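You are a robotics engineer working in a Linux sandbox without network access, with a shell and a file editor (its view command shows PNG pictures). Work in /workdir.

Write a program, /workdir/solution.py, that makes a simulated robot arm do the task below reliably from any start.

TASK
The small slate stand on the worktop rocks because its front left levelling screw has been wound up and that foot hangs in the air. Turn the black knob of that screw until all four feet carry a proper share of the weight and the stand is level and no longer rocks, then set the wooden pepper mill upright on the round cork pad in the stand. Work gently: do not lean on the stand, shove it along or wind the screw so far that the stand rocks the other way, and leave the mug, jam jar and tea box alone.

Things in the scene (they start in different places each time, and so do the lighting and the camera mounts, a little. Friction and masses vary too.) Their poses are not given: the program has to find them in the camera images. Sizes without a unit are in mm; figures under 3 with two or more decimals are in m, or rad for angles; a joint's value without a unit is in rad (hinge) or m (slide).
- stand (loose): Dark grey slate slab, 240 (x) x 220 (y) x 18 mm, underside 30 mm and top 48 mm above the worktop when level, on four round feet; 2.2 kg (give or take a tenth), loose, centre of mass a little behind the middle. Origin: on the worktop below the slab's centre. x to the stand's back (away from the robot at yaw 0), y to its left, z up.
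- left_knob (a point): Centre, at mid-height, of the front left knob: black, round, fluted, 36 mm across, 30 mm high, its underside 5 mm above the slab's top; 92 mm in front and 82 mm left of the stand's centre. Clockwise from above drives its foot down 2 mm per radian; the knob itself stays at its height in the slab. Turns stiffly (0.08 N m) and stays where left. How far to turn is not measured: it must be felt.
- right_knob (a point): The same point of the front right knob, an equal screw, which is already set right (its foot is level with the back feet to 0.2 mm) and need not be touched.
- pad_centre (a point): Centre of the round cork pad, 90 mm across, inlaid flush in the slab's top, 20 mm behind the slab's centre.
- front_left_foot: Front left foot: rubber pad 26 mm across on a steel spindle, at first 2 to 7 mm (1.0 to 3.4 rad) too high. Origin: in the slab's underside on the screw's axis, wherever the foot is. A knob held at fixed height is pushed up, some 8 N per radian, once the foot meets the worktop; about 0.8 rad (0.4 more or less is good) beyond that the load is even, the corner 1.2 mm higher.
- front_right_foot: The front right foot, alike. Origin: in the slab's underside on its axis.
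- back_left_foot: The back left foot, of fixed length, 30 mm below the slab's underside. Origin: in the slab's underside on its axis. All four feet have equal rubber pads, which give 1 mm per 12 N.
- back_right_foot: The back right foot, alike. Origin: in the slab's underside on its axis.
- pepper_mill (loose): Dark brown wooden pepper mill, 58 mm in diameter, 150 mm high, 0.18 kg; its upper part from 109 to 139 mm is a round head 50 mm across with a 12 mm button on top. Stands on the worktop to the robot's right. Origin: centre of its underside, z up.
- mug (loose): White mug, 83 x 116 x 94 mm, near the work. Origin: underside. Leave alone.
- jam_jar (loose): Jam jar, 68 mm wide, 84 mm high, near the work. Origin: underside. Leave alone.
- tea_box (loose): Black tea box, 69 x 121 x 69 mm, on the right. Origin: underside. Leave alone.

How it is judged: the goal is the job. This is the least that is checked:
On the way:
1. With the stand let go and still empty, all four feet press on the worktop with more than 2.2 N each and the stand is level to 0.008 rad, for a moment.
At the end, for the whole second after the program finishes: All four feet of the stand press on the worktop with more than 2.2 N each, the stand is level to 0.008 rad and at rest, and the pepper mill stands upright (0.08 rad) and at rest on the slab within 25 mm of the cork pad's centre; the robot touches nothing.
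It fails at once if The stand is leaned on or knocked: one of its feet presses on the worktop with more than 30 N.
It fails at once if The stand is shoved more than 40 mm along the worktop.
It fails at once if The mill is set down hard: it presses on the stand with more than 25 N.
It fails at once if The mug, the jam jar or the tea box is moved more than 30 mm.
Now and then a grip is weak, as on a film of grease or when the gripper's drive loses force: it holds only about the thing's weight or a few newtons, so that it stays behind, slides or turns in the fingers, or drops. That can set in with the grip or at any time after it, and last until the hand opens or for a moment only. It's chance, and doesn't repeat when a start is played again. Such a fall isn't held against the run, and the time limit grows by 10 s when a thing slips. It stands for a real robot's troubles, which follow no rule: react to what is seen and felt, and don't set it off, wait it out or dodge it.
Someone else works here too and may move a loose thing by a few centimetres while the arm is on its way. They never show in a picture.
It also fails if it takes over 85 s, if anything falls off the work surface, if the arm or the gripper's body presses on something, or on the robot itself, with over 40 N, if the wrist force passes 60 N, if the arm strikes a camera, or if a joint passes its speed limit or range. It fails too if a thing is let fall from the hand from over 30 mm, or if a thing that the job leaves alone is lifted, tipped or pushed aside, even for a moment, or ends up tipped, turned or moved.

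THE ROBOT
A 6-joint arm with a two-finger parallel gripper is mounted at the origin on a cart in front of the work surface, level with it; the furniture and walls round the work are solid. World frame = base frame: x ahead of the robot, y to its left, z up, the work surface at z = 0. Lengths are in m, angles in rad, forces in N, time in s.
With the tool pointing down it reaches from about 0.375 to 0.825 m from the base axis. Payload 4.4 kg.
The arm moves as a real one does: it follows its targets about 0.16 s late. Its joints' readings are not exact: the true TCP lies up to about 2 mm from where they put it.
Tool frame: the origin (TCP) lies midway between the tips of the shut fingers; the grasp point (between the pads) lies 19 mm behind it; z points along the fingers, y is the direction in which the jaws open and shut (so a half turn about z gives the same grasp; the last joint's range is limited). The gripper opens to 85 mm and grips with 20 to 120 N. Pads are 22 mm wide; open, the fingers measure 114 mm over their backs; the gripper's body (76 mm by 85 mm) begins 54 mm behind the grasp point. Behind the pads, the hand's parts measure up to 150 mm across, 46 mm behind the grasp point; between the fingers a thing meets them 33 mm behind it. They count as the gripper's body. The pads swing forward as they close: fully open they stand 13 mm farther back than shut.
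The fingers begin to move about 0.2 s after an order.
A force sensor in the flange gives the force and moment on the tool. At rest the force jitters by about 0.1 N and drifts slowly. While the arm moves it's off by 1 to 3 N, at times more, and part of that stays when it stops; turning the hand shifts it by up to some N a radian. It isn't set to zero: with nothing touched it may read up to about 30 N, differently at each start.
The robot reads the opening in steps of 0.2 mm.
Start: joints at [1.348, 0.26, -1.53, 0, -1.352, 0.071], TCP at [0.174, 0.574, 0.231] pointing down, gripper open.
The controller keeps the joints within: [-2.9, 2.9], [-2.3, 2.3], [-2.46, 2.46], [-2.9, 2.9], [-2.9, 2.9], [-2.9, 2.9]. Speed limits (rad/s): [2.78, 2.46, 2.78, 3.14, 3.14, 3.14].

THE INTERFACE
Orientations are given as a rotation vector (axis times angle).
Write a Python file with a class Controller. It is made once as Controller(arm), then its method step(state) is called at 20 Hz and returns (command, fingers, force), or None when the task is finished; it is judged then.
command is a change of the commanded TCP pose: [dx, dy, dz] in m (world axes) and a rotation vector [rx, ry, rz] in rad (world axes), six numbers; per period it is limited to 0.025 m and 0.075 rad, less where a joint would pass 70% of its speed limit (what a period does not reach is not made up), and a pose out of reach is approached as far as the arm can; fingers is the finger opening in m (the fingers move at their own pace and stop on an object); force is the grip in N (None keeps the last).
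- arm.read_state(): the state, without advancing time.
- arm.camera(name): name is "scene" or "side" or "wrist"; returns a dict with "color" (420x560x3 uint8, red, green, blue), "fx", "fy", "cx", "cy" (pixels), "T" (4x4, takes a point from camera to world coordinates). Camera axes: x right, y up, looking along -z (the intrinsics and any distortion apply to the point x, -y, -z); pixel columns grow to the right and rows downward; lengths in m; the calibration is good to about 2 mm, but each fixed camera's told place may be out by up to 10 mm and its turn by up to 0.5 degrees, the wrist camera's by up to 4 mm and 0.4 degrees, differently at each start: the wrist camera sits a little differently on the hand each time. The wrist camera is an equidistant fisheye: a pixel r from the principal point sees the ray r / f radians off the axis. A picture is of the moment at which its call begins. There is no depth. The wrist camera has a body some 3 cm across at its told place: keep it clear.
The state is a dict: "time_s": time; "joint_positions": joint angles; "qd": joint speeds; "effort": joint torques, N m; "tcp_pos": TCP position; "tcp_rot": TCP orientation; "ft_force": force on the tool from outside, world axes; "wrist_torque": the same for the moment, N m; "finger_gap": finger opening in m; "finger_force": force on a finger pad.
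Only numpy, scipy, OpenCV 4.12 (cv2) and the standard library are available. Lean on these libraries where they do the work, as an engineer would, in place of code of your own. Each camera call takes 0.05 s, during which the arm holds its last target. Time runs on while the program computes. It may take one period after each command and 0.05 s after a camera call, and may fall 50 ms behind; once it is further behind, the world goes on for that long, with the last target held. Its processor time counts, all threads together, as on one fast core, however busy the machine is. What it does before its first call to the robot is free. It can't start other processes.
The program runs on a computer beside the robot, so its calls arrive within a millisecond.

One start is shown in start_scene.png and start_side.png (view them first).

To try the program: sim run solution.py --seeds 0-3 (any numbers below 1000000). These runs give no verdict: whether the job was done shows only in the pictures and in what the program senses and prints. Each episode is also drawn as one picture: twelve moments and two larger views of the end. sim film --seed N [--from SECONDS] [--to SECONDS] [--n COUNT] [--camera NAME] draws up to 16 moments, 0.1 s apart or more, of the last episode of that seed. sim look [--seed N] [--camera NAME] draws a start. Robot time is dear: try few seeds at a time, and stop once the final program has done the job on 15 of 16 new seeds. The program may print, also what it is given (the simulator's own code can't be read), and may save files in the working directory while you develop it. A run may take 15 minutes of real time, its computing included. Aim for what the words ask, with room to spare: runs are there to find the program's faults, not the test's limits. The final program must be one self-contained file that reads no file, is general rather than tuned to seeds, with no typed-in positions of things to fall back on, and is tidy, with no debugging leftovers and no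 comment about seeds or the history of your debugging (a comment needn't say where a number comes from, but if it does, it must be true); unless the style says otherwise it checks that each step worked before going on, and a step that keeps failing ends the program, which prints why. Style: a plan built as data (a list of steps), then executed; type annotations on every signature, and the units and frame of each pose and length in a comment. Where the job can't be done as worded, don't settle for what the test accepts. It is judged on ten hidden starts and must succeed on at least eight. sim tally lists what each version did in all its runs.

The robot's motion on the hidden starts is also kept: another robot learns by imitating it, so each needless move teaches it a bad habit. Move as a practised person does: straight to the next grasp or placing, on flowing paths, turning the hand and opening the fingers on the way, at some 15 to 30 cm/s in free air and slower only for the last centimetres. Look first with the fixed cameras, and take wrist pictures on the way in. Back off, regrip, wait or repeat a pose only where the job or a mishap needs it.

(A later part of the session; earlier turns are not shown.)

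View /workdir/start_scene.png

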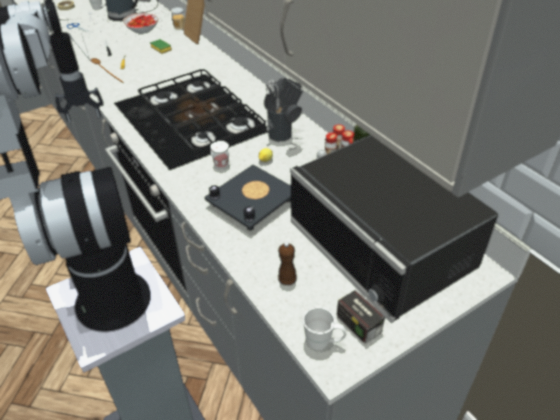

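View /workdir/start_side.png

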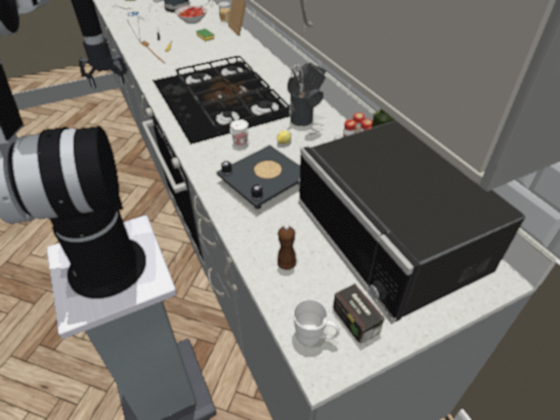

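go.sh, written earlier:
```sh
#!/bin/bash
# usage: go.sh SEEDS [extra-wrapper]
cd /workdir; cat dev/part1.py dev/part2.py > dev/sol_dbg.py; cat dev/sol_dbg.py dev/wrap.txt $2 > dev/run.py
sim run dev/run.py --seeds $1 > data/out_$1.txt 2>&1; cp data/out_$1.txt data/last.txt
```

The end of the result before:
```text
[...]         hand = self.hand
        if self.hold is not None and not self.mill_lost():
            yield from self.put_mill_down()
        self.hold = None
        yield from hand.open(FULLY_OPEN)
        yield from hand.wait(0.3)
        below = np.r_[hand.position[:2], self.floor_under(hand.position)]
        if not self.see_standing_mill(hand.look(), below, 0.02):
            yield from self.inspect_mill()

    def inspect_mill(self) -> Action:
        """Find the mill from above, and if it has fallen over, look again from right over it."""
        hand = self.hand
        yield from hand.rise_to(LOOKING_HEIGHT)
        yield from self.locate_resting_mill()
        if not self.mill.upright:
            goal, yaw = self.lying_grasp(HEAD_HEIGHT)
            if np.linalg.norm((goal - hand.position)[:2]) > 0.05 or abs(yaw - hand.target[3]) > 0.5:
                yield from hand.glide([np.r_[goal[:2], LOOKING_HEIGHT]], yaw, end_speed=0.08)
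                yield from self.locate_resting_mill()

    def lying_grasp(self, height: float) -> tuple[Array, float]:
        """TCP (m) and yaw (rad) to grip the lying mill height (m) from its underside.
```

```bash
cd /workdir && cat dev/part1.py
```

```bash
cd /workdir && cat -n dev/part2.py | sed -n 1,330p
```

```bash
cd /workdir && cat -n dev/part2.py | sed -n '331,$p'; cat dev/go.sh dev/wrap.txt dev/x2.txt dev/x3.txt
```

```text
"""Level the slate stand by feel, then set the pepper mill on its cork pad.

Units are m, rad, N and s. Positions are in the world frame (the robot's base,
z = 0 on the worktop) unless a comment names another frame.
"""
from __future__ import annotations

from collections import Counter
from collections.abc import Callable, Generator, Sequence
from dataclasses import dataclass, replace
from typing import Any

import cv2
import numpy as np
from scipy.interpolate import BSpline
from scipy.optimize import least_squares, minimize
from scipy.spatial.transform import Rotation

cv2.setNumThreads(1)

Array = np.ndarray
UP = np.array([0.0, 0.0, 1.0])

# The stand: m, stand frame (origin on the worktop below the slab's centre).
SLAB_HALF = np.array([0.120, 0.110])
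SLAB_UNDERSIDE, SLAB_TOP = 0.030, 0.048
PAD_CENTRE, PAD_RADIUS = np.array([0.020, 0.0, SLAB_TOP]), 0.045
LEFT_HUB, HUB_RADIUS = np.array([-0.092, 0.082, 0.083]), 0.0063  # steel disc on top of the knob
KNOB_WIDTH = 0.036
OUTWARD = np.array([-0.665, 0.747, 0.0])  # unit normal to the diagonal it rocks on, towards the left knob
SIDEWAYS_SHARE = 0.37  # N down on the knob that balance 1 N pulling it inwards
ROCK_ANGLE = 0.01  # rad that the stand leans outwards while the foot hangs
FOOT_STIFFNESS = 12e3  # N/m
SCREW_PITCH = 0.002  # m/rad
EVEN_TURN = 0.8  # rad from the foot's first touch to an even load

# The mill: m, mill frame (origin in its underside, z along its axis).
MILL_PROFILE = np.array([  # height, radius
    [0.000, 0.028], [0.015, 0.029], [0.045, 0.025], [0.080, 0.018], [0.095, 0.019],
    [0.110, 0.024], [0.122, 0.025], [0.132, 0.021], [0.139, 0.012]])
MILL_MIDDLE, MILL_RADIUS = 0.066, 0.029
LYING_SLOPE = -0.04  # rad; lying, the head is a little lower than the foot
BUTTON_HEIGHT, BUTTON_RADIUS = 0.145, 0.006
HEAD_HEIGHT, HEAD_WIDTH = 0.124, 0.050

# The hand: m, tool frame.
PAD_HALF_WIDTH = 0.011
OPEN_PAD_TIP = -0.0175  # z of the pads' visible ends with the hand fully open
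PAD_STRIP = (0.0014, 0.0068)  # y of the edges of a pad's pale flank, from its gripping face
GRASP_DEPTH = 0.019  # from the TCP back to the grasp point
SENSOR_LEVER = 0.177  # from the force sensor to a gripped knob
GRIP_STIFFNESS = 28e3  # N/m along the fingers

REACH = (0.375, 0.825)  # m from the base axis


# ---------------------------------------------------------------- seeing

@dataclass(frozen=True)
class View:
    """One picture with the geometry of its camera."""
    image: Array  # RGB, float32
    focal: Array  # px
    centre: Array  # px
    pose: Array  # 4x4, camera frame to the frame in which points are given, m
    fisheye: bool

    @property
    def eye(self) -> Array:
        return self.pose[:3, 3]

    def project(self, points: Array) -> Array:
        """Pixels (column, row) of points (m)."""
        local = ((points - self.eye) @ self.pose[:3, :3] * (1, -1, -1)).astype(np.float32)
        if self.fisheye:
            radius = np.hypot(local[..., 0], local[..., 1]) + 1e-9
            scale = np.arctan2(radius, local[..., 2]) / radius
        else:
            scale = 1 / np.maximum(local[..., 2], 1e-3)
        return (self.centre + self.focal * local[..., :2] * scale[..., None]).astype(np.float32)

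    def on_plane(self, pixels: Array, height: float) -> Array:
        """The points (m) at z = height (m) that pixels show."""
        flat = (pixels - self.centre) / self.focal
        angle = np.linalg.norm(flat, axis=-1, keepdims=True) + 1e-9
        depth = angle / np.tan(angle) if self.fisheye else np.ones_like(angle)
        rays = (np.concatenate([flat, depth], -1) * (1, -1, -1)) @ self.pose[:3, :3].T
        return self.eye + rays * (height - self.eye[2]) / rays[..., 2:]

    def colours(self, points: Array) -> Array:
        """RGB at an (n, m, 3) array of points (m); black outside the picture."""
        return cv2.remap(self.image, self.project(points), None, cv2.INTER_LINEAR)


def square_grid(centre: Array, half: float, step: float) -> Array:
    """Level grid of points (m) round centre, half (m) to each side, step (m) apart."""
    ticks = np.arange(-round(half / step), round(half / step) + 1) * step
    return centre + np.stack(np.meshgrid(ticks, ticks, [0.0], indexing="ij"), -1)[:, :, 0]


def ring_mean(image: Array, step: float, inner: float, outer: float) -> Array:
    """Mean of a top view (step m per cell) over the ring inner..outer (m) round each cell."""
    radius = np.linalg.norm(square_grid(np.zeros(3), outer, step), axis=-1)
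    ring = ((radius >= inner) & (radius <= outer)).astype(np.float32)
    return cv2.filter2D(image.astype(np.float32), -1, ring / ring.sum())


def peak(score: Array, grid: Array) -> tuple[Array, float]:
    """The grid point with the best score, and that score."""
    index = np.unravel_index(score.argmax(), score.shape)
    return grid[index].copy(), float(score[index])


def heading(angle: float | Array) -> Array:
    """Level unit vector at angle (rad) from x."""
    return np.stack([np.cos(angle), np.sin(angle), np.zeros_like(angle)], -1)


def bearing(vector: Array) -> float:
    """Direction (rad, from x) of a vector seen from above."""
    return float(np.arctan2(vector[1], vector[0]))


def lightness(rgb: Array) -> Array:
    return np.log(rgb.mean(-1) + 10)


def warmth(rgb: Array) -> Array:
    """Red less blue: about 0 for greys. Unlike a ratio, it is not changed by glare."""
    return rgb[..., 0] - rgb[..., 2]


def is_cork(rgb: Array) -> Array:
    return (warmth(rgb) > 30) & (rgb[..., 0] - rgb[..., 1] > 10)


def is_slate(rgb: Array) -> Array:
    return (warmth(rgb) < 10) & (rgb.max(-1) < 140) & (rgb.max(-1) > 0)


def is_wood(rgb: Array) -> Array:
    return (warmth(rgb) > 10) & (rgb[..., 0] - rgb[..., 1] > 5) & (rgb[..., 1] < 125)


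def white_balanced(image: Array) -> Array:
    """The picture as float32, with the pale greys in it made neutral."""
    some = image[::8, ::8].reshape(-1, 3).astype(np.float32)
    pale = some[(some.min(1) > 120) & (some.max(1) < 250) & (np.ptp(some, axis=1) < 35)]
    white = np.median(pale, axis=0) if len(pale) > 50 else np.ones(3)
    return cv2.transform(image.astype(np.float32), np.diag(white.mean() / white))


def fit_circle(view: View, guess: Array, radius: float, band: float,
               feature: Callable[[Array], Array]) -> tuple[Array, float]:
    """Centre (m) of a level disc in which feature is high, and the share of its rim that was seen.

    The rim is sought within band (m) of the circle of radius (m) round guess (m).
    """
    spokes = heading(np.linspace(0, 2 * np.pi, 64, endpoint=False))
    points = guess + spokes[:, None] * np.linspace(radius - band, radius + band, 49)[:, None]
    profiles = cv2.GaussianBlur(feature(view.colours(points)), (9, 1), 2)
    fall = np.nan_to_num(-np.gradient(profiles, axis=1))
    strong = fall.max(1) > 0.25 * np.percentile(fall.max(1), 90)
    if strong.sum() < 8:
        return guess, 0.0
    rim = points[np.arange(len(spokes)), fall.argmax(1)][strong, :2]
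    fit = least_squares(lambda xy: np.linalg.norm(rim - xy, axis=1) - radius, guess[:2],
                        loss="cauchy", f_scale=band / 8, x_scale=band, max_nfev=15)
    return np.append(fit.x, guess[2]), float(np.sum(np.abs(fit.fun) < band / 3) / len(spokes))


def wrist_camera_shift(view: View, gap: float) -> Array:
    """How far (m, tool frame) the wrist camera is from its told place.

    view is in the tool frame and shows the hand fully open, by gap (m).
    """
    edges, lighter = [], []  # points on the pads' edges; directions to each edge's lighter side
    for side in (-1, 1):
        for face, first, sign in ((PAD_STRIP[0], 0.002, side), (PAD_STRIP[1], 0.012, -side)):
            for back in np.linspace(first, 0.028, 8):
                edges.append([PAD_HALF_WIDTH, side * (gap / 2 + face), OPEN_PAD_TIP - back])
                lighter.append([0, sign, 0])
        for x in np.linspace(-0.8, 1, 8) * PAD_HALF_WIDTH:
            edges.append([x, side * gap / 2, OPEN_PAD_TIP])
            lighter.append([0, -0.7 * side, 0.7])
    for face in np.linspace(0.0005, PAD_STRIP[1] - 0.001, 12):  # the pad that stands against the floor
        edges.append([PAD_HALF_WIDTH, -(gap / 2 + face), OPEN_PAD_TIP])
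        lighter.append([0, 0, 1.8])
    shift = np.zeros(3)
    for half, count, across in ((0.006, 13, 0.0009), (0.0012, 9, 0.0005), (0.0004, 9, 0.0004)):
        ticks = np.linspace(-half, half, count)
        shifts = shift + np.stack(np.meshgrid(ticks, ticks, ticks), -1).reshape(-1, 3)
        points, step = np.array(edges) - shifts[:, None], across * np.array(lighter)
        contrast = view.colours(points + step).mean(-1) - view.colours(points - step).mean(-1)
        shift = shifts[np.tanh(contrast / 40).mean(1).argmax()]
    return shift


def corkiness(rgb: Array) -> Array:
    """Warmth, cut off so that the cork's grain and shadows on it do not show."""
    return np.minimum(warmth(rgb), 45)


def find_stand(view: View) -> tuple[Array, float] | None:
    """The cork pad's centre (m) and the stand's yaw (rad), from a fixed camera."""
    step = 0.005
    grid = square_grid(np.array([np.mean(REACH), 0.0, SLAB_TOP]), 0.5, step)
    rgb = view.colours(grid)
    pad, score = peak(ring_mean(is_cork(rgb), step, 0, 0.85 * PAD_RADIUS)
                      * ring_mean(is_slate(rgb), step, 1.15 * PAD_RADIUS, 1.8 * PAD_RADIUS), grid)
    if score < 0.4:
        return None
    pad, _ = fit_circle(view, pad, PAD_RADIUS, 0.015, corkiness)
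    along = np.linspace(-0.9, 0.9, 20)[:, None]
    normals = np.repeat([[1.0, 0], [0, 1], [-1, 0], [0, -1]], len(along), axis=0)
    outline = (normals + np.tile(along, (4, 1)) * normals[:, ::-1]) * SLAB_HALF - PAD_CENTRE[:2]
    yaws = np.linspace(-np.pi / 4, np.pi / 4, 91)
    axes = np.stack([heading(yaws), heading(yaws + np.pi / 2)], 1)
    points, outward = pad + outline @ axes, normals @ axes
    facing = np.sum((view.eye - points) * outward, -1) > 0
    points[..., 2] = np.where(facing, SLAB_UNDERSIDE, SLAB_TOP)
    contrast = (lightness(view.colours(points + 0.005 * outward))
                - lightness(view.colours(points - 0.005 * outward)))
    return pad, float(yaws[np.clip(contrast, 0, 1).mean(1).argmax()])


def find_hub(view: View, near: Array, within: float) -> Array | None:
    """Centre (m) of the steel disc on a knob, sought within (m) of near (m), from the wrist."""
    step = 0.001
    grid = square_grid(near, within + KNOB_WIDTH / 2, step)
    light = lightness(view.colours(grid))
    disc = cv2.erode(light, cv2.getStructuringElement(cv2.MORPH_ELLIPSE, (9, 9)))
    thick = cv2.morphologyEx(light, cv2.MORPH_OPEN, np.ones((5, 5), np.uint8))  # without the pointer
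    ring = np.zeros((27, 27), np.uint8)
    cv2.circle(ring, (13, 13), 11, 1, 3)
    score = disc - cv2.dilate(thick, ring)
    score[np.linalg.norm(grid - near, axis=-1) > within] = 0
    hub, contrast = peak(score, grid)
    if contrast < 0.25:
        return None
    hub, seen = fit_circle(view, hub, HUB_RADIUS, 0.0035, lambda rgb: rgb.mean(-1))
    return hub if seen > 0.7 else None


def pointer_angle(view: View, hub: Array) -> float | None:
    """Direction (rad, from x) of the white line on the knob whose hub (m) is given."""
    angles = np.radians(np.arange(360.0))
    points = hub + heading(angles)[:, None] * np.linspace(0.0085, 0.0135, 8)[:, None]
    light = np.sort(lightness(view.colours(points)), 1)[:, 1]
    line = light - np.maximum(np.roll(light, 16), np.roll(light, -16))
    if line.max() < 0.25:
        return None
    near = (line.argmax() + np.arange(-12, 13)) % len(angles)
    weight = np.maximum(light[near] - light[near].max() + 0.6 * line.max(), 0)
    return float(np.angle(np.sum(weight * np.exp(1j * angles[near]))))


@dataclass(frozen=True)
class MillPose:
    base: Array  # m, centre of the underside
    axis: Array  # unit vector towards the head

    @property
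    def upright(self) -> bool:
        return bool(self.axis[2] > 0.9)

    def at(self, height: float) -> Array:
        """The point (m) on its axis, height (m) from the underside."""
        return self.base + height * self.axis


def resting_mill(floor: float, x: float, y: float, direction: float | None = None) -> MillPose:
    """The mill on z = floor with its middle over x, y (m): standing, or lying towards direction (rad)."""
    if direction is None:
        return MillPose(np.array([x, y, floor]), UP)
    level = heading(direction)
    return MillPose(np.array([x, y, floor + MILL_RADIUS]) - MILL_MIDDLE * level,
                    np.cos(LYING_SLOPE) * level + np.sin(LYING_SLOPE) * UP)


def mill_silhouette(view: View, mill: MillPose) -> Array:
    """Mask (uint8) of the pixels that the mill's wood would cover."""
    across = np.linalg.svd(mill.axis[None])[2][1:]
    circle = heading(np.linspace(0, 2 * np.pi, 20, endpoint=False))[:, :2] @ across
    rings = view.project(mill.at(MILL_PROFILE[:, None, :1]) + MILL_PROFILE[:, None, 1:] * circle)
    mask = np.zeros(view.image.shape[:2], np.uint8)
    for pair in zip(rings, rings[1:]):
        hull = cv2.convexHull(np.round(np.vstack(pair) * 8).astype(np.int32))
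        cv2.fillConvexPoly(mask, hull, 1, shift=3)
    return mask


def fit_mill(view: View, blob: Array, floor: float, guess: Sequence[float]) -> tuple[float, MillPose]:
    """The resting pose near guess (x, y in m; direction in rad if lying) that best covers blob."""
    blob_area = cv2.countNonZero(blob)

    def misfit(place: Array) -> float:
        model = mill_silhouette(view, resting_mill(floor, *place))
        both = cv2.countNonZero(model & blob)
        return 1 - both / (cv2.countNonZero(model) + blob_area - both)

    if misfit(guess) > 0.6:
        return 0.0, resting_mill(floor, *guess)
    simplex = guess + np.vstack([np.zeros(3), np.diag([0.006, 0.006, 0.12])])[:len(guess) + 1, :len(guess)]
    fit = minimize(misfit, guess, method="Nelder-Mead",
                   options={"initial_simplex": simplex, "maxfev": 15 * len(guess)})
    return 1 - fit.fun, resting_mill(floor, *fit.x)


def find_mill(view: View, floor: float, may_lie: bool = False) -> tuple[float, MillPose | None]:
    """The mill resting on z = floor (m), from its outline, and how well (0 to 1) that fits."""
    wood = cv2.morphologyEx(is_wood(cv2.blur(view.image, (3, 3))).astype(np.uint8),
                            cv2.MORPH_OPEN, np.ones((3, 3), np.uint8))
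    count, labels, stats, centroids = cv2.connectedComponentsWithStats(wood)
    fits: list[tuple[float, MillPose | None]] = [(0.6, None)]
    for label in range(1, count):
        middle = view.on_plane(centroids[label], floor + MILL_MIDDLE)
        area = stats[label, cv2.CC_STAT_AREA] * (np.linalg.norm(middle - view.eye) / view.focal[0]) ** 2
        if not (0.002 < area < 0.012 and REACH[0] - 0.05 < np.hypot(*middle[:2]) < REACH[1]):
            continue
        blob = (labels == label).astype(np.uint8)
        guesses = [middle[:2]]
        if may_lie:
            points = view.on_plane(cv2.findNonZero(blob)[::3, 0], floor + MILL_RADIUS)[:, :2]
            direction = bearing(np.linalg.eigh(np.cov(points.T))[1][:, 1])
            guesses += [np.append(points.mean(0), direction + flip) for flip in (0, np.pi)]
        fits += [fit_mill(view, blob, floor, guess) for guess in guesses]
    return max(fits, key=lambda fit: fit[0])


def find_button(view: View, near: Array, within: float) -> Array | None:
    """Centre (m) of the steel button on the mill, sought within (m) of near (m), from the wrist."""
    step = 0.001
    grid = square_grid(near, within + 2 * BUTTON_RADIUS, step)
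    rgb = view.colours(grid)
    steel = (warmth(rgb) < 15) & (rgb.mean(-1) > 45)
    score = (ring_mean(steel, step, 0, 0.8 * BUTTON_RADIUS)
             * ring_mean(is_wood(rgb), step, 1.2 * BUTTON_RADIUS, 1.8 * BUTTON_RADIUS))
    score[np.linalg.norm(grid - near, axis=-1) > within] = 0
    button, match = peak(score, grid)
    if match < 0.55:
        return None
    button, seen = fit_circle(view, button, BUTTON_RADIUS, 0.004, lambda rgb: np.log(rgb[..., 2] + 30))
    return button if seen > 0.5 else None


def find_pad(view: View, near: Array, within: float, mill: MillPose) -> Array | None:
    """Centre (m) of the cork pad, sought within (m) of near (m), from the wrist.

    The mill hides a part of it.
    """
    image = view.image.copy()
    image[cv2.dilate(mill_silhouette(view, mill), np.ones((7, 7), np.uint8)) > 0] = np.nan
    view = replace(view, image=image)
    step = 0.002
    grid = square_grid(near, within + 1.3 * PAD_RADIUS, step)
    rgb = view.colours(grid)
    cork, slate = is_cork(rgb), is_slate(rgb)
    score = (ring_mean(cork, step, 0, PAD_RADIUS) - 0.3 * ring_mean(slate, step, 0, PAD_RADIUS)
             - ring_mean(cork, step, PAD_RADIUS, 1.3 * PAD_RADIUS))
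    score[np.linalg.norm(grid - near, axis=-1) > within] = -1
    pad, match = peak(score, grid)
    if match < 0.12:
        return None
    pad, seen = fit_circle(view, pad, PAD_RADIUS, 0.007, corkiness)
    return pad if seen > 0.3 else None
```

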